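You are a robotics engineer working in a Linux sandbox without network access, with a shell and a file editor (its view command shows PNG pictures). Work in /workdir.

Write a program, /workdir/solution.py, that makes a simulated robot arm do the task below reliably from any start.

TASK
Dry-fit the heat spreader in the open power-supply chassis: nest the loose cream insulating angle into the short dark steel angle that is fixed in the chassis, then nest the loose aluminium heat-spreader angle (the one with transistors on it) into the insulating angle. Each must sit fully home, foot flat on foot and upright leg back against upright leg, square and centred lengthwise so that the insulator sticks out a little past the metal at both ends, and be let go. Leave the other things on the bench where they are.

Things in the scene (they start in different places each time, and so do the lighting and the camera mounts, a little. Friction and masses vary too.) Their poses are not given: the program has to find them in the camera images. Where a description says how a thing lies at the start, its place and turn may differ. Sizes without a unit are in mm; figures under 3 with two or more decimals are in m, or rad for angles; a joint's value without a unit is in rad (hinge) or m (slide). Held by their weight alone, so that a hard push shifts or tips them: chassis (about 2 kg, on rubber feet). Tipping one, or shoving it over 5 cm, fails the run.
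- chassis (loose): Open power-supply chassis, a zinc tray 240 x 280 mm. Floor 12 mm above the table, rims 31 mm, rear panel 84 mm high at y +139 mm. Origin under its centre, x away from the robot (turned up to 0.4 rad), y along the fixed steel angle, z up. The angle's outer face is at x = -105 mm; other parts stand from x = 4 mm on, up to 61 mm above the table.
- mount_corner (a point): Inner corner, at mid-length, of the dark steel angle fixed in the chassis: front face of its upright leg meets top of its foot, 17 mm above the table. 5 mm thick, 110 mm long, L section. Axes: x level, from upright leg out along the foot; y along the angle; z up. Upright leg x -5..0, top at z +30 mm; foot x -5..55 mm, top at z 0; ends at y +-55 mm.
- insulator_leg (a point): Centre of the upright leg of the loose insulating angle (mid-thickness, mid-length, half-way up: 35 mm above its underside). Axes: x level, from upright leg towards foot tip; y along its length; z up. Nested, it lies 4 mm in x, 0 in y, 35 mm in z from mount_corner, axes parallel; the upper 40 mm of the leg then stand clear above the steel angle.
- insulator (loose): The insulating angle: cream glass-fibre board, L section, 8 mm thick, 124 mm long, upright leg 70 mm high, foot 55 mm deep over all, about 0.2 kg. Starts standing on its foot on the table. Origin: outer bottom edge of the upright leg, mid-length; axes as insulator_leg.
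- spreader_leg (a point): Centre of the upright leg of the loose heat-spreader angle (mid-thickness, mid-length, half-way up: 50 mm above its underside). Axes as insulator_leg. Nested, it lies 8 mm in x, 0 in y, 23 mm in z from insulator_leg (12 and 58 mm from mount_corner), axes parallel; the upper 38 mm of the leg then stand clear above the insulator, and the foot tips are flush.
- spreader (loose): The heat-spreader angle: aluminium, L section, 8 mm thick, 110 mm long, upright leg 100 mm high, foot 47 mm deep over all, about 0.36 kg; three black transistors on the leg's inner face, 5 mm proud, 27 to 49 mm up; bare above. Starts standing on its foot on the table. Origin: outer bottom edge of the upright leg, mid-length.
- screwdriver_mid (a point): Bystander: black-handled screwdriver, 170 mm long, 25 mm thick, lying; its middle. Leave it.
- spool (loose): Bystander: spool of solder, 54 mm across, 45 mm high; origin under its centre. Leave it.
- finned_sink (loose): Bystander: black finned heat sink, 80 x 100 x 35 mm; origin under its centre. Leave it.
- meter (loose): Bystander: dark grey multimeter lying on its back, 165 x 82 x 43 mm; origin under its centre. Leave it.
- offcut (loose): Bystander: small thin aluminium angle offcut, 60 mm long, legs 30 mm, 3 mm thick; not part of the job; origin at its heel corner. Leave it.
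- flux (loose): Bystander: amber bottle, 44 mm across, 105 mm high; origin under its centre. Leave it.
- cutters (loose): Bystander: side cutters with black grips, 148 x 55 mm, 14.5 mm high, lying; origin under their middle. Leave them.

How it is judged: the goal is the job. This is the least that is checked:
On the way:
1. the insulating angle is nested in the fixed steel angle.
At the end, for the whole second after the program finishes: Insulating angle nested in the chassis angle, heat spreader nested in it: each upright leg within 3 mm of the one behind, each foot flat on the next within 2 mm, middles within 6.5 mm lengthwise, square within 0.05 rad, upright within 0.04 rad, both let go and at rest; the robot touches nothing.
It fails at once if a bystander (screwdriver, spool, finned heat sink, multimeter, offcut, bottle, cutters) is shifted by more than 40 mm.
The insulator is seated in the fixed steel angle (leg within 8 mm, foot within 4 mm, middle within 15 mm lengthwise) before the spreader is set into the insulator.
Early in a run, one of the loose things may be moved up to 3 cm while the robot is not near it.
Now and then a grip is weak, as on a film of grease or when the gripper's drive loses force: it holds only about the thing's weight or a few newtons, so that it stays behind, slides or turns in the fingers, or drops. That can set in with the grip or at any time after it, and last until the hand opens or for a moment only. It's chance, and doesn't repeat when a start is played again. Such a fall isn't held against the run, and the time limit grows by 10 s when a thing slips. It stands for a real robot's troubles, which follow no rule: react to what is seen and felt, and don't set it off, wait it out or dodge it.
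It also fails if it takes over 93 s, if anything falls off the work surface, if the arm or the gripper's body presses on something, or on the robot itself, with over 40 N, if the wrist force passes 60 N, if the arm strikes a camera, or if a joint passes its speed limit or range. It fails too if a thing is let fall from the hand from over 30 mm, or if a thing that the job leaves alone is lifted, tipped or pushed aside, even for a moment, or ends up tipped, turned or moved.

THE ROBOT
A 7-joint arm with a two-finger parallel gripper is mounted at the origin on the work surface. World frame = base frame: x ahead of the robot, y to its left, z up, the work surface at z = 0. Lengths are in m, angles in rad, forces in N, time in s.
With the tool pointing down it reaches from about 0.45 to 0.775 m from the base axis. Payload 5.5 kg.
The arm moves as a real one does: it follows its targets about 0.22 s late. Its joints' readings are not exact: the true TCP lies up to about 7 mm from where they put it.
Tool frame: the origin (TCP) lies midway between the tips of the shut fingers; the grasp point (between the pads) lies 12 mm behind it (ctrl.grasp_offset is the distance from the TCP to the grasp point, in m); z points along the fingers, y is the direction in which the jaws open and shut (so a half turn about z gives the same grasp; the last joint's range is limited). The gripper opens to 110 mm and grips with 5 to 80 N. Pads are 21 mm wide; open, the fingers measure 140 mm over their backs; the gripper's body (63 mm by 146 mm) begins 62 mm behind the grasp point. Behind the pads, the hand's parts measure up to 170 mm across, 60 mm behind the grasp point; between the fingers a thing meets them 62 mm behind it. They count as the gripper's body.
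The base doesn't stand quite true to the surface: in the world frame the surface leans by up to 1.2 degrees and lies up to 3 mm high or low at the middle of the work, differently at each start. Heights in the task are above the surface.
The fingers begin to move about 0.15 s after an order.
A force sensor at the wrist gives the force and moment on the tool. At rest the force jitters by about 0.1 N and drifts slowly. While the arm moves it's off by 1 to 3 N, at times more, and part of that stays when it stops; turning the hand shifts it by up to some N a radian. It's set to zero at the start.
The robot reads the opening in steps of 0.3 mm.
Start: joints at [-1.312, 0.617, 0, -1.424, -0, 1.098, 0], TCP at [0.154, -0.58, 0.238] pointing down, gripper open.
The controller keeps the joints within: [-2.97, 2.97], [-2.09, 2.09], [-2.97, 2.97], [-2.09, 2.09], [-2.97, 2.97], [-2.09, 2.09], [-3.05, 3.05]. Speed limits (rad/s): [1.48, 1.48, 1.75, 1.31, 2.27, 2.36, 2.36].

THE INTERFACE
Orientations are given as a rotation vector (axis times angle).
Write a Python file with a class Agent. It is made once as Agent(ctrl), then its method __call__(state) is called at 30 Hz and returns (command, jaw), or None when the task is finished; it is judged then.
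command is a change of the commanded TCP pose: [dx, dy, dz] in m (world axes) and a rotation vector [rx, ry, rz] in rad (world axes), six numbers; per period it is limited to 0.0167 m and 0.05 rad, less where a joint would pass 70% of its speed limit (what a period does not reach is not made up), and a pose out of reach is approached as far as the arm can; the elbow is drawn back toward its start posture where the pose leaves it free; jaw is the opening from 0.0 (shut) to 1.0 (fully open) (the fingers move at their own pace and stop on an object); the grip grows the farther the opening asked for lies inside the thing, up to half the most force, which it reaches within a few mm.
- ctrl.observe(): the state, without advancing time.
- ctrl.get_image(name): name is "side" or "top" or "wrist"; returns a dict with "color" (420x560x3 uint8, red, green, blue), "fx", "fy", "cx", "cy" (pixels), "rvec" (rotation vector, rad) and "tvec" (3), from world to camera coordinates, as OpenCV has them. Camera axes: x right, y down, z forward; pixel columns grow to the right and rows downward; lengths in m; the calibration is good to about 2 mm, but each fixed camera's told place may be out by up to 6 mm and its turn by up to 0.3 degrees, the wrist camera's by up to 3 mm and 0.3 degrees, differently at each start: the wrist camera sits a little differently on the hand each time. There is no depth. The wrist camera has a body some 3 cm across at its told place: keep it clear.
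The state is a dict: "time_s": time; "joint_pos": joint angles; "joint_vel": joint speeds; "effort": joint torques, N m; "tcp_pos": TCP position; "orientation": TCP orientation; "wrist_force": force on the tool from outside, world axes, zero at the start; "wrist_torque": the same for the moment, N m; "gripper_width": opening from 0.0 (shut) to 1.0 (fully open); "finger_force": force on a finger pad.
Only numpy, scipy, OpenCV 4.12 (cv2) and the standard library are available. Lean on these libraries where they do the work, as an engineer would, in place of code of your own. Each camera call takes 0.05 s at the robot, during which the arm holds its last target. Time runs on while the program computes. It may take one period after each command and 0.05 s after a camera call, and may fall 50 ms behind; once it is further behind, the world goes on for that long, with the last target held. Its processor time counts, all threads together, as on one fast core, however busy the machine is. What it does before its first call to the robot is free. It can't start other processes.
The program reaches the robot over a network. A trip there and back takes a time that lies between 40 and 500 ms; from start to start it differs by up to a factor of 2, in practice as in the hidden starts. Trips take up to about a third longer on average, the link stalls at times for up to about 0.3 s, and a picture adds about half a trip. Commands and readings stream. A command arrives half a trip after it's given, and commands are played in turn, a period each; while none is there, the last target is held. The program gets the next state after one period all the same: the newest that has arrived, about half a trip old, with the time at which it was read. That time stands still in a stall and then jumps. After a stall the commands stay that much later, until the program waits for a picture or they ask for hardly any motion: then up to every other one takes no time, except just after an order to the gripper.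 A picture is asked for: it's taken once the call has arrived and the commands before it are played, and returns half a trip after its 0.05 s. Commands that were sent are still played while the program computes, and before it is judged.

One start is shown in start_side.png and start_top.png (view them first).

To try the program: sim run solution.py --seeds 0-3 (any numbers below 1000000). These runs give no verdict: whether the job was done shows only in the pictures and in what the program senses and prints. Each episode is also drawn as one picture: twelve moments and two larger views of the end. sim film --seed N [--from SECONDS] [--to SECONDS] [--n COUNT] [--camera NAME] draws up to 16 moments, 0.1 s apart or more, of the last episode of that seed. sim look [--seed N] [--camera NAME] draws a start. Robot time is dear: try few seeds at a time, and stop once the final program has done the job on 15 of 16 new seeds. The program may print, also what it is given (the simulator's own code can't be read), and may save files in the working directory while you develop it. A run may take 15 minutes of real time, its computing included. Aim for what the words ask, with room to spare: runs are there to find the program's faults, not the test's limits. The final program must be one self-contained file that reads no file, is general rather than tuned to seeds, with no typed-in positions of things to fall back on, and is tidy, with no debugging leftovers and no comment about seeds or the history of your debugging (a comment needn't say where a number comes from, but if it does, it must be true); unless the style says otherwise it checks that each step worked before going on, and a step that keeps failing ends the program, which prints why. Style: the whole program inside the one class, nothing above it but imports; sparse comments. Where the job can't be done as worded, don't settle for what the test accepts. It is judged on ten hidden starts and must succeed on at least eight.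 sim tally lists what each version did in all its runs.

View /workdir/start_side.png

View /workdir/start_top.png

```bash
cd /workdir; ls -la; sim --help; sim run --help; sim look --help; sim film --help; nproc; python3 -V
```

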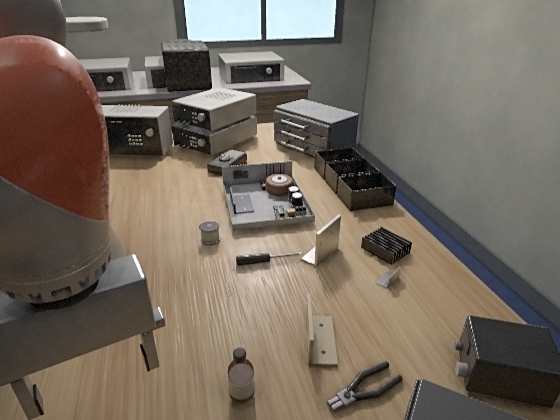

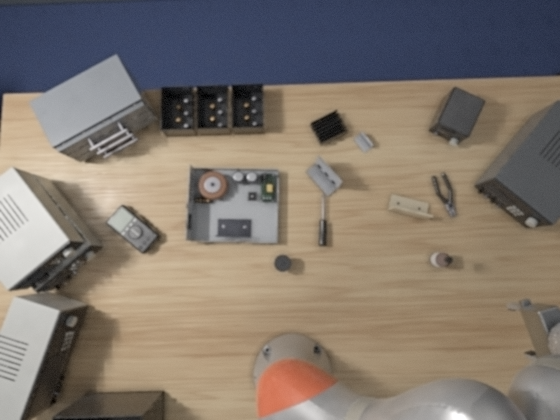

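```text
total 624
drwxr-xr-x  3 agent agent   4096 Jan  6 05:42 .
drwxr-xr-x 23 root  root    4096 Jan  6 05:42 ..
drwxr-xr-x  2 agent agent   4096 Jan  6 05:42 pics
-rw-r--r--  1 agent agent 328322 Jan  1  1970 start_side.png
-rw-r--r--  1 agent agent 292986 Jan  1  1970 start_top.png
usage: sim [-h] {run,look,film,tally} ...

positional arguments:
  {run,look,film,tally}

options:
  -h, --help            show this help message and exit
usage: sim run [-h] [--seeds SEEDS] [--film] program

positional arguments:
  program

options:
  -h, --help     show this help message and exit
  --seeds SEEDS
  --film
usage: sim look [-h] [--seed SEED] [--camera CAMERA]

options:
  -h, --help       show this help message and exit
  --seed SEED
  --camera CAMERA
usage: sim film [-h] [--seed SEED] [--from START] [--to STOP] [--n N]
                [--camera CAMERA]

options:
  -h, --help       show this help message and exit
  --seed SEED
  --from START
  --to STOP
  --n N
  --camera CAMERA
4
Python 3.13.15
```

```bash
cd /workdir; for s in 1 2 3 4 5 6; do sim look --seed $s --camera top; done; sim look --seed 1 --camera wrist; sim look --seed 1; ls -la pics; python3 -c "import cv2,scipy,numpy;print(cv2.__version__,scipy.__version__,numpy.__version__)"; python3 -c "import matplotlib"
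```

```text
picture: /workdir/pics/look_1.png
picture: /workdir/pics/look_2.png
picture: /workdir/pics/look_3.png
picture: /workdir/pics/look_4.png
picture: /workdir/pics/look_5.png
picture: /workdir/pics/look_6.png
picture: /workdir/pics/look_7.png
picture: /workdir/pics/look_8.png
total 2324
drwxr-xr-x 2 agent agent   4096 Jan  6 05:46 .
drwxr-xr-x 3 agent agent   4096 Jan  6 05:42 ..
-rw-r--r-- 1 agent agent 296607 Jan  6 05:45 look_1.png
-rw-r--r-- 1 agent agent 298735 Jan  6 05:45 look_2.png
-rw-r--r-- 1 agent agent 296190 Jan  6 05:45 look_3.png
-rw-r--r-- 1 agent agent 298219 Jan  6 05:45 look_4.png
-rw-r--r-- 1 agent agent 295702 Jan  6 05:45 look_5.png
-rw-r--r-- 1 agent agent 293696 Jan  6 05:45 look_6.png
-rw-r--r-- 1 agent agent 258386 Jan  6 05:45 look_7.png
-rw-r--r-- 1 agent agent 318422 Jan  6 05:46 look_8.png
4.12.0 1.16.1 2.3.5
Traceback (most recent call last):
  File "<string>", line 1, in <module>
    import matplotlib
ModuleNotFoundError: No module named 'matplotlib'
```

```bash
cd /workdir; python3 -c "
import cv2,numpy as np
I=[cv2.imread(f'pics/look_{i}.png') for i in range(1,9)]
print([i.shape for i in I])
I.append(I[0]*0)
cv2.imwrite('m.png',np.vstack([np.hstack(I[i:i+3]) for i in (0,3,6)]))"
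```

View /workdir/m.png

```text
[(420, 560, 3), (420, 560, 3), (420, 560, 3), (420, 560, 3), (420, 560, 3), (420, 560, 3), (420, 560, 3), (420, 560, 3)]
```

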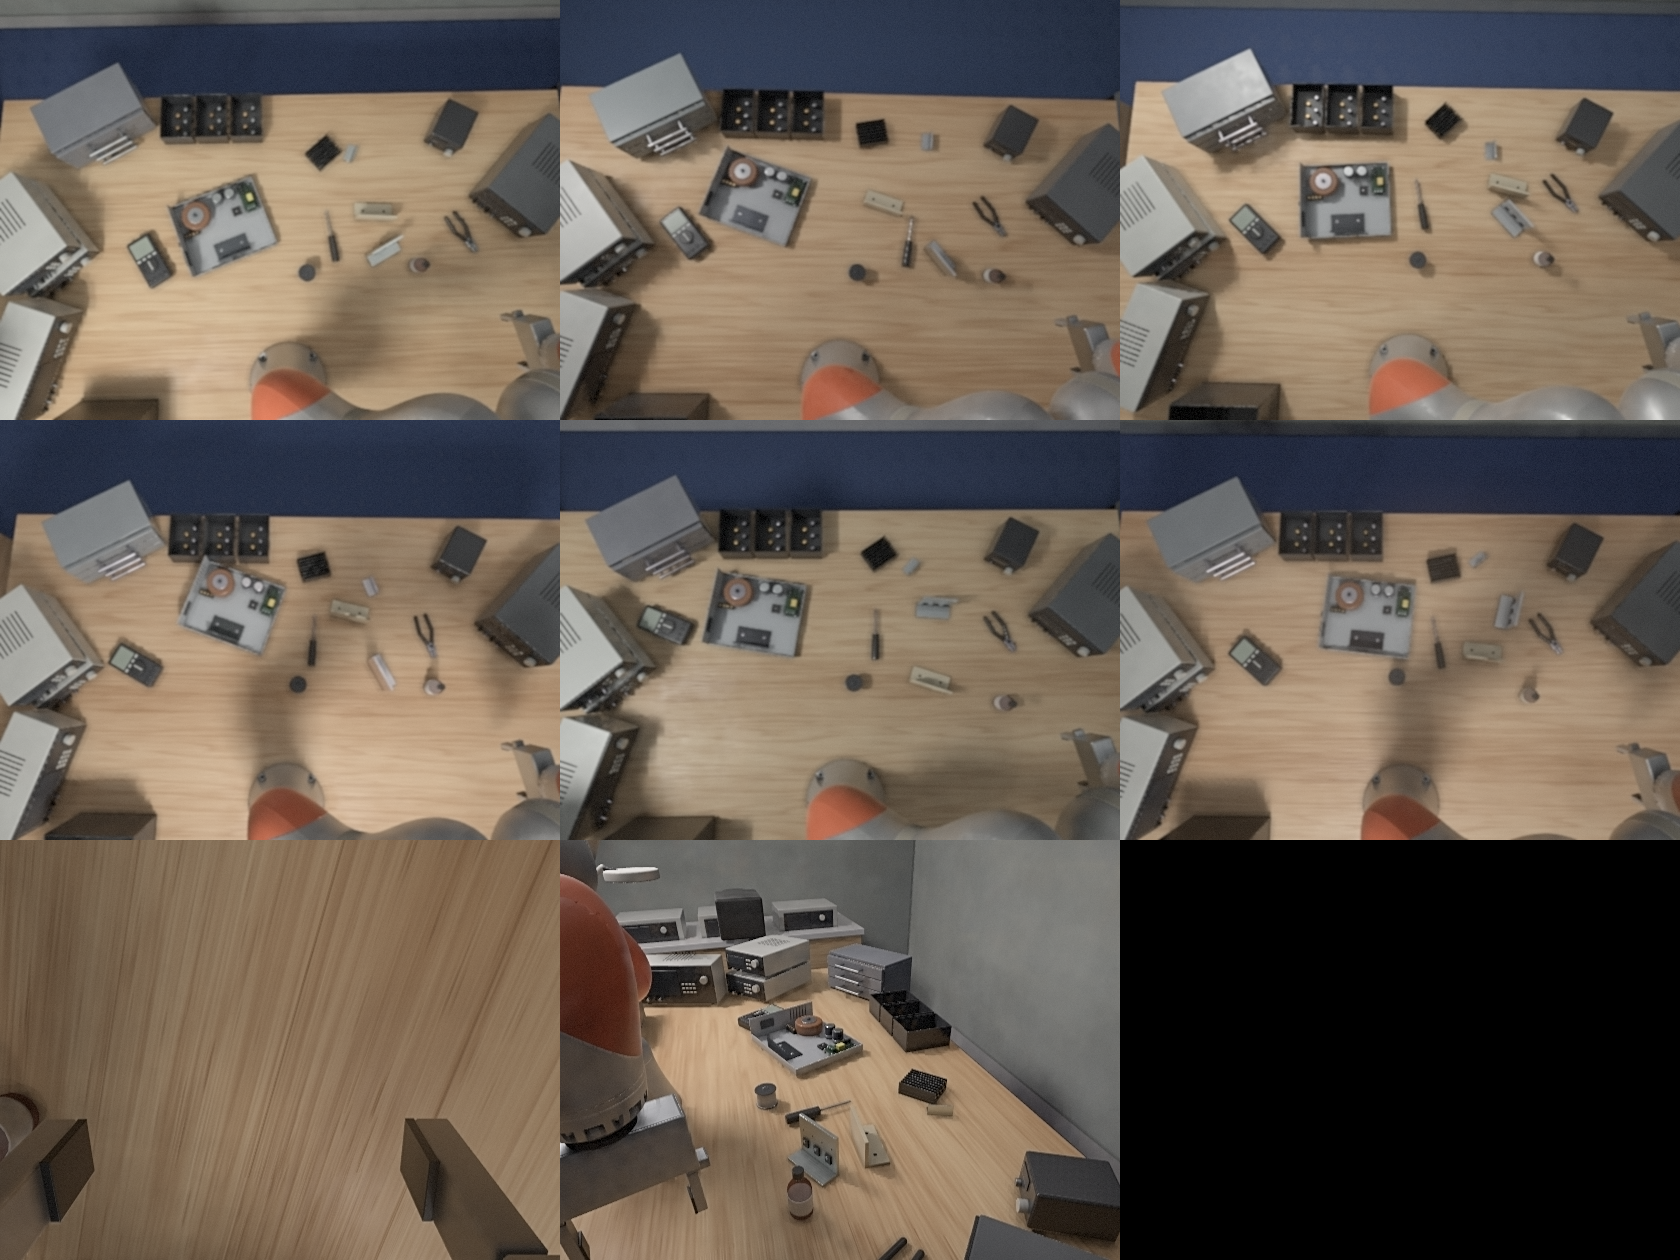

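```bash
cd /workdir; mkdir -p data; cat > probe.py <<'E'
import numpy as np, pickle, time, os
from scipy.spatial.transform import Rotation as Rot
class Agent:
    def __init__(s, ctrl):
        s.c=ctrl; s.st=ctrl.observe(); s.p=np.array(s.st['tcp_pos']); s.R=Rot.from_rotvec(s.st['orientation']); s.g=s.run(); s.ims=[]; s.log=[]; s.jaw=1.
        print(s.st, s.R.as_matrix(), ctrl.grasp_offset)
    def __call__(s, st):
        s.st=st; s.log.append((st,s.p.copy(),s.R.as_rotvec()))
        return next(s.g,None)
    def snap(s,n):
        im=s.c.get_image(n); st=s.c.observe(); s.ims.append((n,im,st))
        R=Rot.from_rotvec(im['rvec']).as_matrix(); C=-R.T@im['tvec']
        print(n,round(s.st['time_s'],2),round(st['time_s'],2),[round(im[k],1) for k in('fx','fy','cx','cy')],C.round(4),R[2].round(3))
        if n=='wrist':
            T=Rot.from_rotvec(st['orientation']).as_matrix(); print('  tool',(T.T@(C-st['tcp_pos'])).round(4),Rot.from_matrix(T.T@R.T).as_rotvec().round(4),(T.T@R[2]).round(3), (st['tcp_pos']-s.p).round(4), np.round(st['joint_pos'],2))
    def move(s,p,yaw,v=.3):
        R=Rot.from_euler('z',yaw)*Rot.from_rotvec([0,np.pi,0])
        d=np.array(p)-s.p; r=(R*s.R.inv()).as_rotvec()
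        n=int(max(np.linalg.norm(d)/v,np.linalg.norm(r)/.8,.3)*30*1.2)+1
        u=np.diff((1-np.cos(np.linspace(0,np.pi,n+1)))/2)
        for k in u:
            s.p=s.p+d*k; s.R=Rot.from_rotvec(r*k)*s.R
            yield np.r_[d*k,r*k],s.jaw
        for i in range(20): yield np.zeros(6),s.jaw
    def run(s):
        for n in('top','side','wrist'): s.snap(n)
        print('yaw',(s.R*Rot.from_rotvec([0,np.pi,0]).inv()).as_rotvec())
        for p,y in [((.42,-.4,.28),-.7),((.52,-.25,.28),0),((.6,-.2,.2),0),((.52,0,.25),0),((.5,.18,.2),0),((.5,.18,.13),0),((.5,.18,.15),1)]:
            yield from s.move(p,y); s.snap('wrist')
        s.snap('top'); s.snap('side')
        pickle.dump((s.ims,s.log),open('data/p_%d.pkl'%(abs(s.ims[0][1]['tvec'][0])*1e6),'wb'))
E
time sim run probe.py --seeds 1-2; ls data
```

```text
seed 1: ran (17.12 s)
  peaks (forces smoothed over 0.04 s; joint_speed as a share of its limit): {'wrist_N': 2.58, 'joint_speed': 0.42}
  printed:
    {'time_s': 0.0, 'joint_pos': array([-1.31199581e+00,  6.17311319e-01,  4.70414843e-06, -1.42441607e+00,
            6.75164874e-06,  1.09831160e+00, -1.01454750e-05]), 'joint_vel': array([-3.43431332e-04, -2.53866656e-04,  3.35511829e-04,  3.94661110e-04,
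            4.14580193e-04,  1.37594950e-03,  7.11965085e-06]), 'effort': array([ 9.87871211e-01, -6.04305842e+01,  4.82605074e-02,  2.47013221e+01,
           -5.55412407e-01,  2.01336956e-03,  2.60160499e-02]), 'tcp_pos': array([ 0.15356044, -0.58003079,  0.23749771]), 'orientation': array([ 1.91544747e+00,  2.48855290e+00, -1.47712665e-03]), 'wrist_force': array([0., 0., 0.]), 'wrist_torque': array([ 0.00291479, -0.00666891,  0.00197307]), 'finger_force': 0.0, 'gripper_width': 0.9986606334841629} [[-2.55931431e-01  9.66694853e-01  4.06065261e-04]
     [ 9.66693689e-01  2.55931753e-01 -1.49968610e-03]
     [-1.55366383e-03  8.72391558e-06 -9.99998793e-01]] 0.0125
    top 0.0 0.24 [385.3, 385.3, 278.0, 203.3] [0.3636 0.0286 1.2723] [ 0.15  -0.    -0.989]
    side 0.0 0.64 [409.5, 409.5, 277.5, 211.8] [ 0.2995 -0.9384  0.6235] [ 0.22   0.841 -0.494]
    wrist 0.0 1.01 [442.1, 442.1, 278.6, 204.1] [ 0.166  -0.6606  0.3742] [-0.08   0.305 -0.949]
      tool [-0.0813 -0.0085 -0.1365] [-0.2537  0.2526 -1.5569] [0.317 0.001 0.948] [-0. -0.  0.] [-1.31  0.62 -0.   -1.42 -0.    1.1   0.  ]
    yaw [-1.01175703e-03 -1.32985914e-03 -1.31198462e+00]
    wrist 2.95 3.38 [442.1, 442.1, 278.6, 204.1] [ 0.4765 -0.459   0.4165] [-0.242  0.205 -0.948]
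      tool [-0.0813 -0.0087 -0.1365] [-0.2537  0.2526 -1.5566] [0.317 0.001 0.948] [-0. -0.  0.] [-0.85  0.53  0.13 -1.45 -0.07  1.16 -0.01]
    wrist 5.12 5.52 [442.1, 442.1, 278.6, 204.1] [ 0.6012 -0.2587  0.4165] [-0.317  0.001 -0.948]
      tool [-0.0813 -0.0086 -0.1365] [-0.2537  0.2525 -1.5566] [0.317 0.001 0.948] [-0. -0. -0.] [-0.58  0.53  0.2  -1.46 -0.11  1.16 -0.37]
    wrist 6.69 7.08 [442.1, 442.1, 278.6, 204.1] [ 0.6811 -0.2087  0.3367] [-0.317  0.001 -0.948]
      tool [-0.0812 -0.0086 -0.1366] [-0.2538  0.2526 -1.5568] [0.317 0.001 0.948] [-0.     -0.      0.0001] [-0.4   0.73  0.13 -1.33 -0.09  1.08 -0.26]
    wrist 8.64 9.02 [442.1, 442.1, 278.6, 204.1] [ 0.6014 -0.0087  0.3865] [-0.317  0.001 -0.948]
      tool [-0.0813 -0.0086 -0.1365] [-0.2537  0.2526 -1.5569] [0.317 0.001 0.948] [ 0.     -0.0001  0.    ] [-0.08  0.44  0.11 -1.68 -0.05  1.03  0.04]
    wrist 10.46 10.87 [442.1, 442.1, 278.6, 204.1] [0.5813 0.1713 0.3366] [-0.317  0.001 -0.948]
      tool [-0.0813 -0.0087 -0.1366] [-0.2537  0.2526 -1.5569] [0.317 0.001 0.948] [-0.     -0.0001  0.    ] [ 0.27  0.53  0.1  -1.69 -0.06  0.93  0.39]
    wrist 11.9 12.3 [442.1, 442.1, 278.6, 204.1] [0.5813 0.1714 0.2667] [-0.317  0.001 -0.948]
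      tool [-0.0813 -0.0086 -0.1367] [-0.2537  0.2526 -1.5568] [0.317 0.001 0.948] [-0. -0.  0.] [ 0.3   0.64  0.06 -1.72 -0.05  0.78  0.39]
    wrist 14.51 14.91 [442.1, 442.1, 278.6, 204.1] [0.5511 0.2438 0.2865] [-0.172 -0.266 -0.948]
      tool [-0.0813 -0.0086 -0.1365] [-0.2537  0.2526 -1.5566] [0.317 0.001 0.948] [-0. -0.  0.] [ 0.21  0.61  0.18 -1.72 -0.14  0.83 -0.54]
    top 14.51 15.28 [385.3, 385.3, 278.0, 203.3] [0.3636 0.0286 1.2723] [ 0.15  -0.    -0.989]
    side 14.51 15.71 [409.5, 409.5, 277.5, 211.8] [ 0.2995 -0.9384  0.6235] [ 0.22   0.841 -0.494]
seed 2: ran (16.13 s)
  peaks (forces smoothed over 0.04 s; joint_speed as a share of its limit): {'wrist_N': 2.83, 'joint_speed': 0.43}
  printed:
    {'time_s': 0.0, 'joint_pos': array([-1.31196308e+00,  6.17312047e-01,  2.01675045e-05, -1.42439424e+00,
           -1.96535748e-05,  1.09833113e+00,  5.91188386e-06]), 'joint_vel': array([ 3.52352580e-04,  1.56996138e-04,  4.32175372e-04, -4.64155719e-04,
            3.58503632e-04,  2.72641548e-04,  9.86236233e-05]), 'effort': array([-4.26414389e-01, -6.01462009e+01, -6.73153108e-01,  2.48191365e+01,
           -6.46444911e-01, -3.87393473e-02, -4.57598697e-03]), 'tcp_pos': array([ 0.15358251, -0.58002963,  0.23750506]), 'orientation': array([ 1.91540075e+00,  2.48859845e+00, -1.49670386e-03]), 'wrist_force': array([0., 0., 0.]), 'wrist_torque': array([ 0.00073408,  0.00382975, -0.00208582]), 'finger_force': 0.0, 'gripper_width': 0.9986606334841629} [[-2.55971337e-01  9.66684292e-01  3.92458431e-04]
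     [ 9.66683121e-01  2.55971638e-01 -1.50491177e-03]
     [-1.55523279e-03 -5.83133587e-06 -9.99998791e-01]] 0.0125
    top 0.0 0.21 [385.3, 385.3, 278.0, 203.3] [0.3495 0.0265 1.2734] [ 0.166 -0.01  -0.986]
    side 0.0 0.51 [409.5, 409.5, 277.5, 211.8] [ 0.2833 -0.9439  0.6253] [ 0.244  0.834 -0.495]
    wrist 0.0 0.81 [442.1, 442.1, 278.6, 204.1] [ 0.166  -0.6606  0.3742] [-0.08   0.305 -0.949]
      tool [-0.0813 -0.0085 -0.1365] [-0.2537  0.2526 -1.5568] [0.317 0.001 0.948] [-0. -0.  0.] [-1.31  0.62 -0.   -1.42 -0.    1.1   0.  ]
    yaw [-1.02515919e-03 -1.32166319e-03 -1.31194335e+00]
    wrist 2.76 3.08 [442.1, 442.1, 278.6, 204.1] [ 0.4765 -0.459   0.4165] [-0.242  0.205 -0.948]
      tool [-0.0813 -0.0086 -0.1365] [-0.2537  0.2526 -1.5567] [0.317 0.001 0.948] [-0.0001 -0.0001 -0.    ] [-0.85  0.53  0.13 -1.45 -0.07  1.16 -0.01]
    wrist 4.82 5.12 [442.1, 442.1, 278.6, 204.1] [ 0.6012 -0.2587  0.4165] [-0.317  0.001 -0.948]
      tool [-0.0812 -0.0086 -0.1365] [-0.2537  0.2526 -1.5565] [0.317 0.001 0.948] [-0.     -0.0001 -0.    ] [-0.58  0.53  0.2  -1.46 -0.11  1.16 -0.37]
    wrist 6.28 6.59 [442.1, 442.1, 278.6, 204.1] [ 0.6811 -0.2087  0.3367] [-0.317  0.001 -0.948]
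      tool [-0.0812 -0.0086 -0.1367] [-0.2537  0.2526 -1.5569] [0.317 0.001 0.948] [-0.0001 -0.      0.    ] [-0.4   0.73  0.13 -1.33 -0.1   1.08 -0.26]
    wrist 8.17 8.48 [442.1, 442.1, 278.6, 204.1] [ 0.6013 -0.0087  0.3865] [-0.317  0.001 -0.948]
      tool [-0.0813 -0.0087 -0.1365] [-0.2537  0.2526 -1.5568] [0.317 0.001 0.948] [-0.     -0.0001 -0.    ] [-0.08  0.44  0.11 -1.68 -0.05  1.03  0.04]
    wrist 9.93 10.31 [442.1, 442.1, 278.6, 204.1] [0.5813 0.1713 0.3366] [-0.317  0.001 -0.948]
      tool [-0.0813 -0.0086 -0.1366] [-0.2537  0.2526 -1.5569] [0.317 0.001 0.948] [-0. -0. -0.] [ 0.27  0.53  0.1  -1.69 -0.06  0.93  0.39]
    wrist 11.34 11.66 [442.1, 442.1, 278.6, 204.1] [0.5813 0.1714 0.2667] [-0.317  0.001 -0.948]
      tool [-0.0813 -0.0086 -0.1367] [-0.2537  0.2526 -1.5568] [0.317 0.001 0.948] [-0.0001  0.      0.    ] [ 0.3   0.64  0.06 -1.72 -0.05  0.78  0.39]
    wrist 13.87 14.18 [442.1, 442.1, 278.6, 204.1] [0.5511 0.2437 0.2865] [-0.172 -0.266 -0.948]
      tool [-0.0813 -0.0086 -0.1365] [-0.2537  0.2526 -1.5566] [0.317 0.001 0.948] [-0. -0. -0.] [ 0.21  0.61  0.19 -1.72 -0.14  0.83 -0.54]
    top 13.87 14.44 [385.3, 385.3, 278.0, 203.3] [0.3495 0.0265 1.2734] [ 0.166 -0.01  -0.986]
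    side 13.87 14.74 [409.5, 409.5, 277.5, 211.8] [ 0.2833 -0.9439  0.6253] [ 0.244  0.834 -0.495]
seed 1 drawn, picture: /workdir/pics/film_2_1.png
seed 2 drawn, picture: /workdir/pics/film_2_2.png
2 run
p_39484.pkl
p_5837.pkl

real	0m16.864s
user	0m0.030s
sys	0m0.012s
```

```bash
cd /workdir; python3 -c "
import cv2,numpy as np,pickle,glob
for k,f in enumerate(sorted(glob.glob('data/p_*'))):
  ims,log=pickle.load(open(f,'rb'))
  I=[i[1]['color'][...,::-1] for i in ims[3:12]]
  cv2.imwrite(f'm{k}.png',np.vstack([np.hstack(I[i:i+3]) for i in (0,3,6)]))
  for st,p,r in log[::8]: print(round(st['time_s'],2),(p-st['tcp_pos']).round(3),st['wrist_force'].round(2),st['wrist_torque'].round(3))
" | head -56
```

View /workdir/m0.png

View /workdir/m1.png

```text
0.0 [0. 0. 0.] [0. 0. 0.] [ 0.003 -0.007  0.002]
1.27 [0.027 0.018 0.004] [-0.07 -0.03  0.08] [-0.008 -0.001  0.004]
1.53 [0.088 0.06  0.014] [-1.67 -0.53 -0.02] [-0.05   0.083 -0.006]
1.81 [0.13  0.089 0.021] [-1.36  0.55  0.7 ] [-0.057  0.083 -0.007]
2.08 [0.123 0.085 0.02 ] [ 1.68  1.23 -0.07] [-0.006  0.006 -0.02 ]
2.34 [0.066 0.047 0.011] [2.24 3.02 0.68] [ 0.044 -0.063 -0.037]
2.62 [0.014 0.011 0.002] [3.67 3.58 1.42] [ 0.078 -0.107 -0.032]
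2.88 [0.002 0.001 0.   ] [1.71 2.81 0.21] [ 0.02  -0.03  -0.044]
3.56 [ 0.006  0.009 -0.   ] [1.72 2.36 0.07] [ 0.01  -0.01  -0.034]
3.82 [ 0.034  0.052 -0.   ] [ 1.55  1.57 -0.27] [-0.052  0.035 -0.05 ]
4.08 [0.057 0.086 0.   ] [1.09 1.82 0.14] [-0.055  0.035 -0.055]
4.33 [0.05  0.076 0.   ] [1.74 3.39 1.03] [ 0.007 -0.013 -0.067]
4.62 [0.017 0.027 0.   ] [3.   6.29 0.33] [ 0.088 -0.048 -0.088]
4.89 [0.002 0.004 0.   ] [ 2.13  6.25 -0.18] [ 0.064 -0.025 -0.096]
5.55 [ 0.001  0.001 -0.001] [1.54 5.83 0.18] [ 0.021 -0.014 -0.095]
5.82 [ 0.052  0.033 -0.052] [1.1  5.64 0.36] [ 0.007  0.021 -0.1  ]
6.08 [ 0.06   0.038 -0.061] [1.1  4.36 1.86] [-0.036  0.075 -0.103]
6.35 [ 0.015  0.01  -0.016] [ 2.78  6.79 -2.1 ] [ 0.085 -0.111 -0.101]
6.62 [ 0.002  0.001 -0.002] [ 1.82  6.11 -0.45] [ 0.047 -0.03  -0.098]
7.28 [-0.009  0.023  0.006] [1.79 5.82 0.07] [ 0.033 -0.007 -0.098]
7.54 [-0.04   0.1    0.025] [ 1.76  3.74 -0.21] [-0.093 -0.05  -0.098]
7.81 [-0.053  0.13   0.032] [1.51 4.88 0.77] [-0.069 -0.039 -0.105]
8.07 [-0.029  0.066  0.016] [0.05 7.39 0.8 ] [ 0.092  0.01  -0.098]
8.34 [-0.006  0.012  0.003] [0.95 6.83 0.27] [ 0.121  0.034 -0.103]
8.61 [-0.001  0.001  0.   ] [ 1.49  6.24 -0.03] [ 0.046 -0.004 -0.102]
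9.27 [-0.004  0.038 -0.011] [1.76 5.88 0.02] [ 0.037 -0.017 -0.108]
9.53 [-0.014  0.121 -0.034] [1.32 3.59 0.5 ] [-0.121 -0.027 -0.098]
9.81 [-0.013  0.105 -0.029] [2.71 4.31 1.52] [-0.018 -0.022 -0.1  ]
10.07 [-0.005  0.029 -0.008] [ 2.23  8.15 -0.35] [ 0.178 -0.    -0.101]
10.33 [-0.001  0.004 -0.001] [ 1.84  6.15 -0.24] [ 0.061 -0.007 -0.106]
11.0 [-0.    0.   -0.02] [ 1.69  5.63 -0.02] [ 0.03  -0.015 -0.107]
11.28 [-0.    -0.    -0.066] [1.72 6.27 2.56] [ 0.025 -0.015 -0.097]
11.53 [-0.    -0.    -0.024] [ 1.62  4.96 -1.82] [ 0.023 -0.019 -0.108]
11.81 [-0.    -0.    -0.003] [ 1.54  5.91 -0.52] [ 0.03  -0.018 -0.104]
12.47 [0.    0.    0.001] [1.72 5.73 0.18] [ 0.031 -0.009 -0.1  ]
12.73 [0.    0.    0.004] [1.55 5.54 0.36] [ 0.028 -0.013 -0.109]
13.01 [ 0.    -0.     0.007] [1.37 5.6  0.41] [ 0.031 -0.01  -0.108]
13.27 [ 0.    -0.     0.009] [ 1.62  7.66 -0.05] [ 0.032 -0.015 -0.123]
13.53 [0.    0.    0.008] [-0.17  7.98 -0.23] [ 0.037 -0.008 -0.125]
13.8 [ 0.    -0.     0.005] [-0.71  7.79 -0.15] [ 0.043 -0.007 -0.126]
14.07 [0.    0.    0.001] [-1.77  8.38  0.32] [ 0.042  0.001 -0.134]
14.33 [0. 0. 0.] [-2.06  8.55  0.05] [ 0.04   0.009 -0.128]
0.0 [0. 0. 0.] [0. 0. 0.] [ 0.001  0.004 -0.002]
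1.07 [0.027 0.018 0.004] [-0.22 -0.34  0.09] [-0.014  0.013 -0.   ]
1.33 [0.082 0.056 0.013] [-1.33 -1.71 -1.28] [-0.061  0.085 -0.003]
1.61 [0.111 0.077 0.018] [-0.36 -0.38 -0.01] [-0.04   0.067  0.002]
1.88 [0.098 0.069 0.016] [0.21 0.09 0.97] [-0.005 -0.015  0.005]
2.13 [0.049 0.035 0.008] [ 1.24  2.06 -0.19] [ 0.037 -0.071  0.012]
2.41 [0.009 0.006 0.001] [0.78 2.29 0.27] [ 0.043 -0.072  0.014]
2.66 [0.001 0.001 0.   ] [ 0.12  1.22 -0.24] [-0.005 -0.006  0.017]
3.24 [0.006 0.009 0.   ] [0.17 0.86 0.04] [-0.009 -0.003  0.014]
3.51 [0.033 0.049 0.   ] [-0.11  0.23  0.54] [-0.08   0.044 -0.006]
3.77 [0.05  0.076 0.   ] [-1.44  1.39  0.28] [-0.06   0.033  0.006]
4.04 [0.04  0.062 0.   ] [ 1.72  1.22 -0.72] [-0.016 -0.011  0.011]
4.31 [0.013 0.02  0.   ] [0.69 2.97 0.07] [ 0.048 -0.054  0.015]
4.57 [0.002 0.003 0.   ] [ 0.16  2.67 -0.03] [-0.    -0.025  0.015]
```

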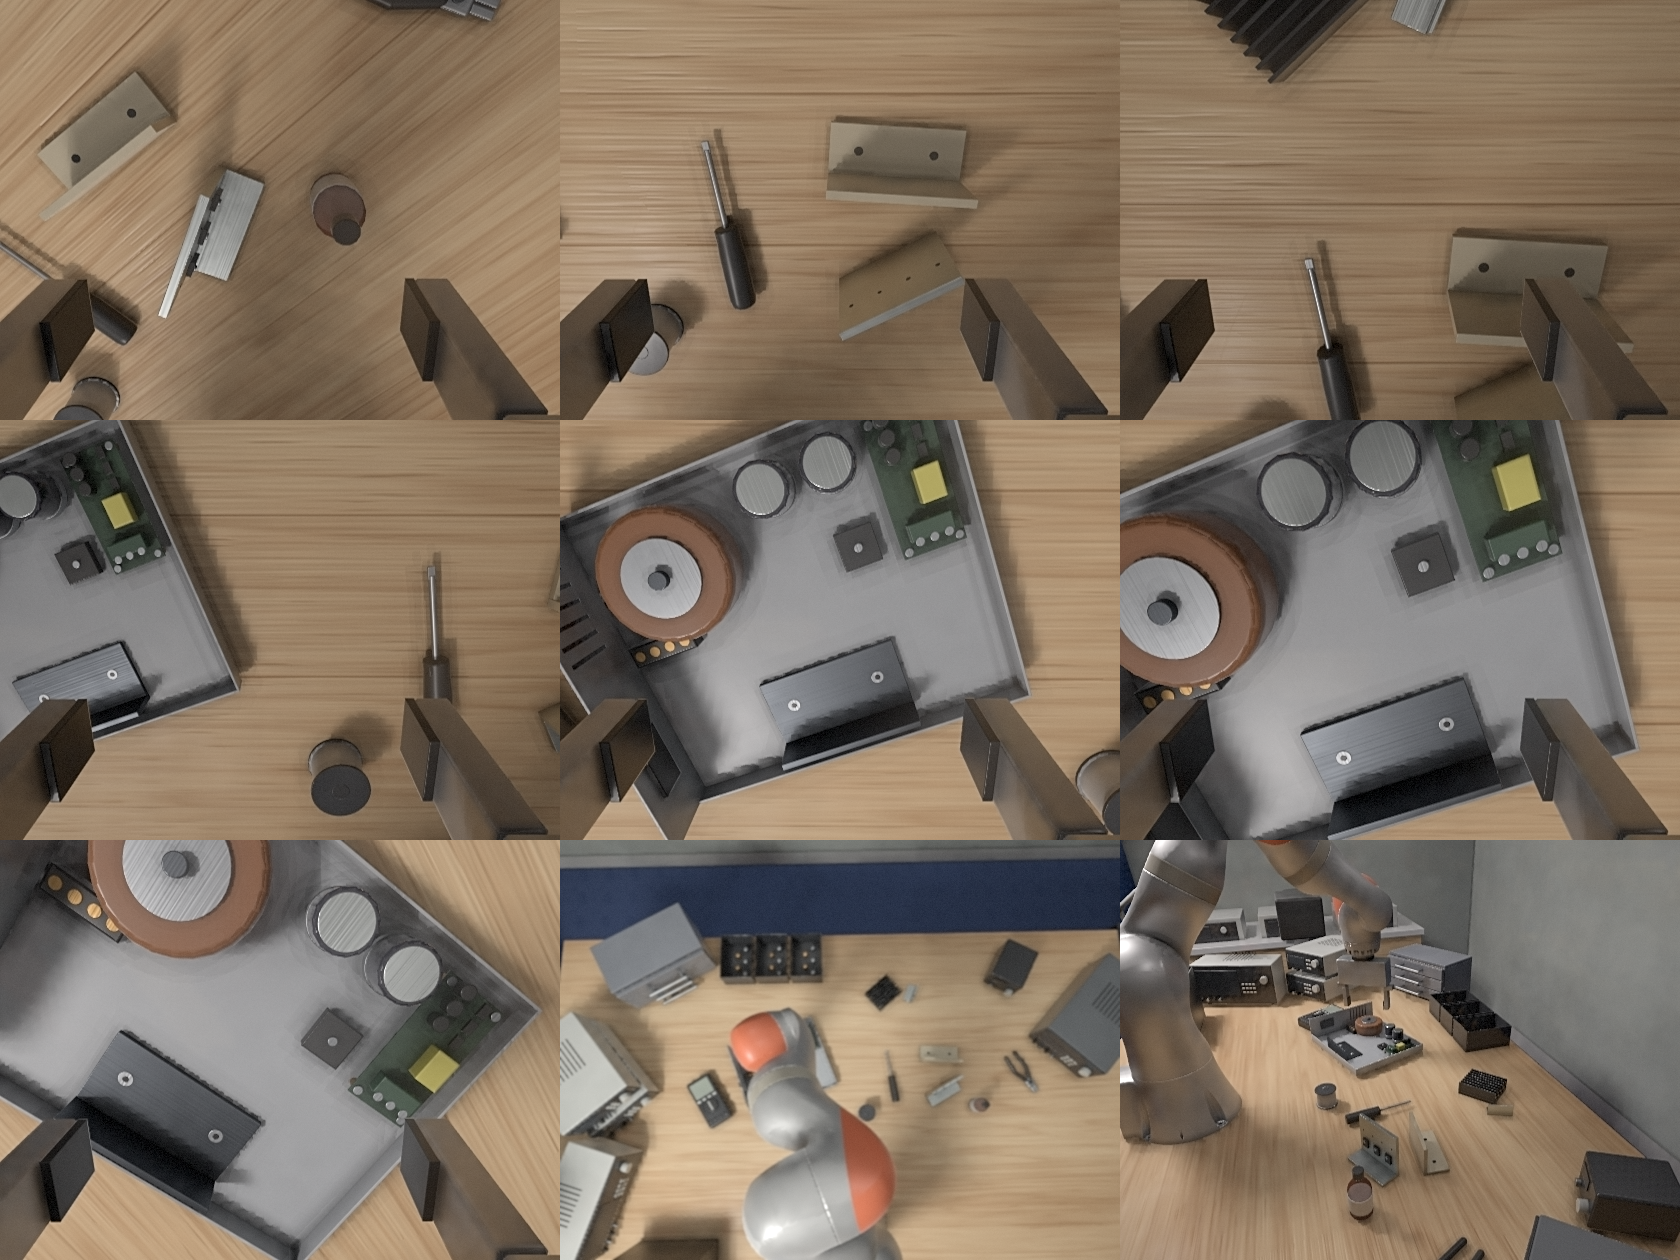

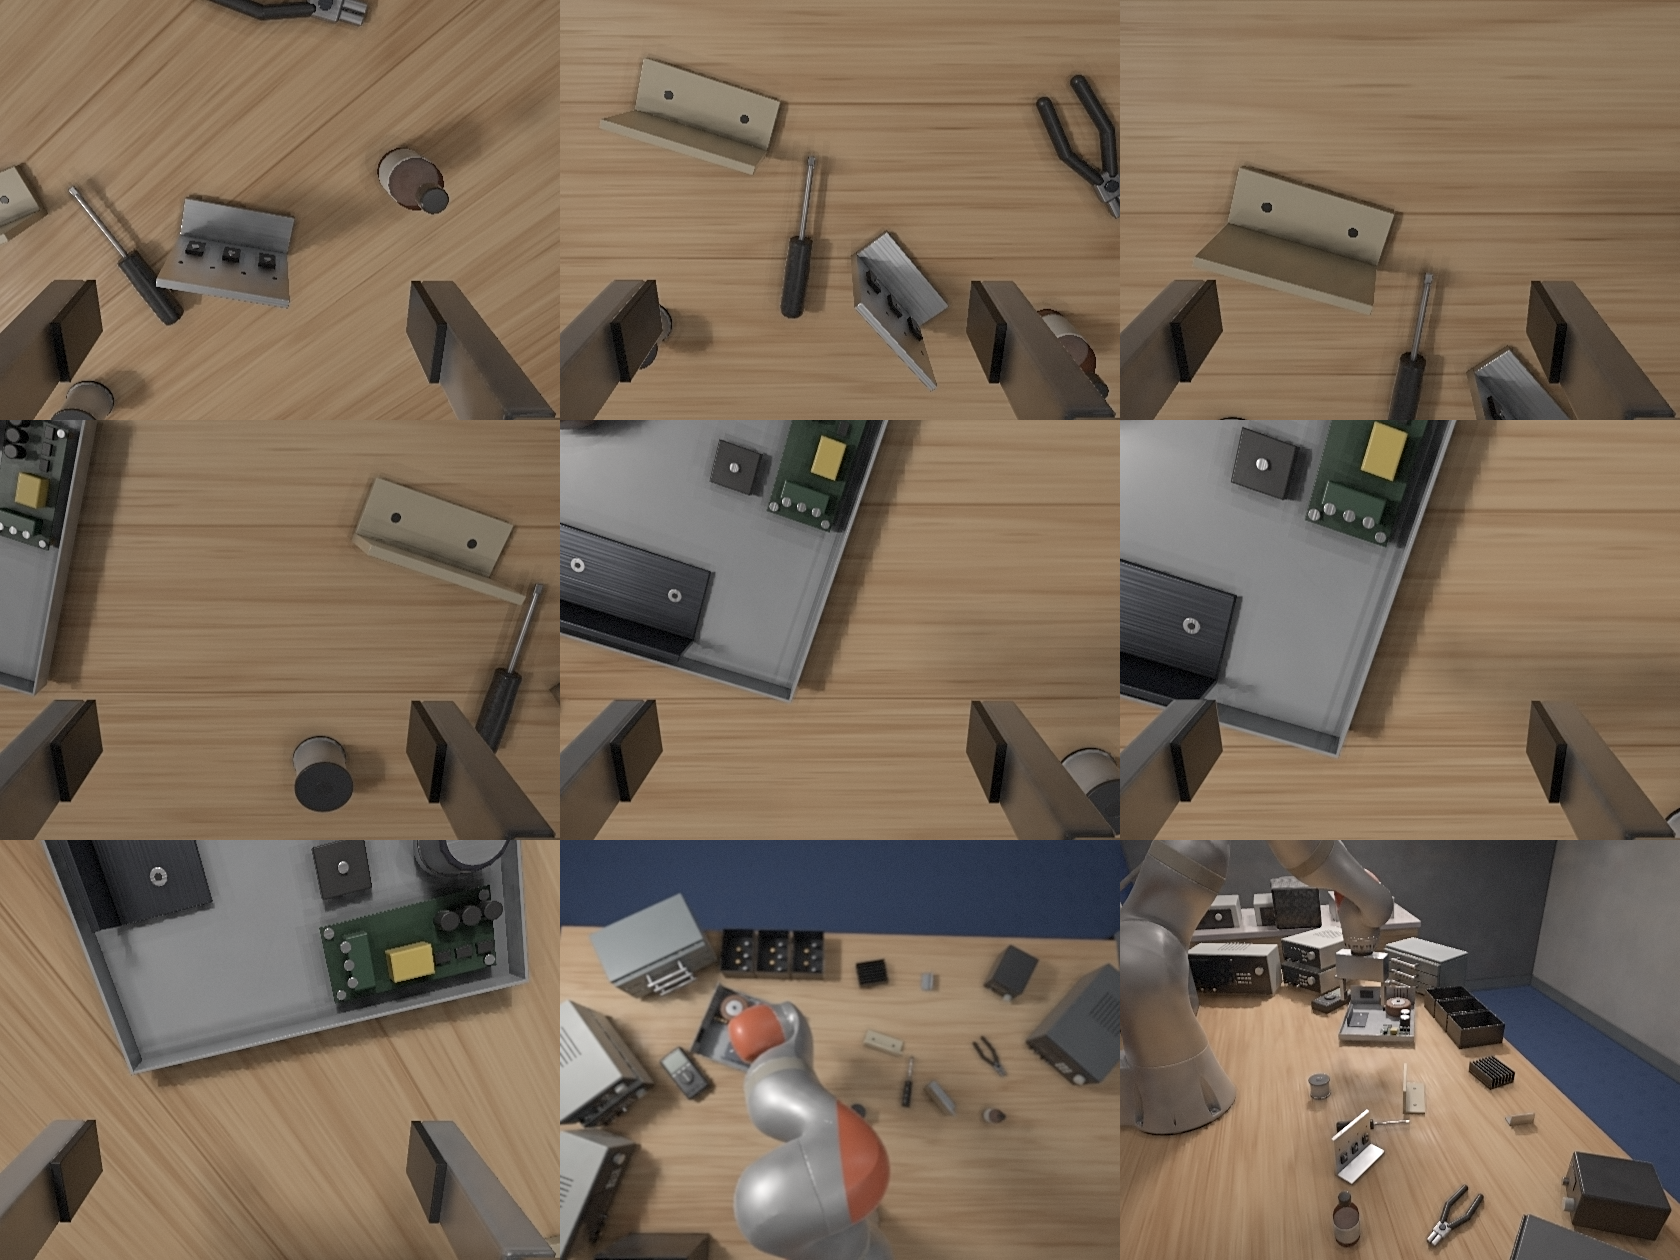

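```bash
cd /workdir; cat > e.py <<'E'
import cv2,numpy as np,pickle,glob
rows=[]
for k,f in enumerate(sorted(glob.glob('data/p_*'))):
  ims,log=pickle.load(open(f,'rb'))
  r=[];r2=[]
  for i in (0,1,4):
    c=ims[i][1]['color'].astype(np.float32)
    L=cv2.GaussianBlur(np.log(c+20),(0,0),.8)
    gx=cv2.Scharr(L,-1,1,0)/32; gy=cv2.Scharr(L,-1,0,1)/32
    g=np.r_[gx[::3,::3].reshape(-1,3),gy[::3,::3].reshape(-1,3)]
    keep=np.ones(len(g),bool)
    for _ in range(4):
      W=np.linalg.inv(np.linalg.cholesky(np.cov(g[keep].T))); d=np.linalg.norm(g@W.T,axis=1); keep=d<np.quantile(d,.8)
    w,v=np.linalg.eigh(np.cov(g[keep].T)); print(np.sqrt(w),v.T.round(2).tolist())
    m=np.sqrt(((gx@W.T)**2+(gy@W.T)**2).sum(2))
    r.append(cv2.cvtColor(np.clip(m*12,0,255).astype(np.uint8),cv2.COLOR_GRAY2BGR))
    a=L[...,0]-L[...,1]; b=L[...,1]-L[...,2]
    r2.append(np.clip(np.dstack([255-b*600,128+(b-a*1.3)*700,a*900]),0,255).astype(np.uint8))
  rows+=[np.hstack(r),np.hstack(r2)]
cv2.imwrite('m.png',np.vstack(rows))
E
python3 e.py
```

View /workdir/m.png

```text
[0.00060356 0.00223805 0.01470641] [[0.45, -0.81, 0.37], [-0.7, -0.06, 0.71], [-0.55, -0.58, -0.6]]
[0.00063998 0.00195002 0.01426152] [[0.45, -0.81, 0.37], [-0.73, -0.1, 0.68], [-0.51, -0.58, -0.64]]
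[0.00053452 0.00092024 0.01331705] [[0.46, -0.81, 0.35], [-0.75, -0.15, 0.64], [-0.47, -0.56, -0.68]]
[0.00062638 0.00217622 0.01372342] [[0.43, -0.81, 0.39], [-0.72, -0.06, 0.69], [-0.54, -0.58, -0.61]]
[0.00072116 0.00233208 0.01480084] [[0.45, -0.81, 0.38], [-0.73, -0.09, 0.67], [-0.51, -0.58, -0.64]]
[0.00052096 0.0010001  0.01403094] [[0.43, -0.82, 0.39], [-0.78, -0.12, 0.61], [-0.45, -0.56, -0.69]]
```

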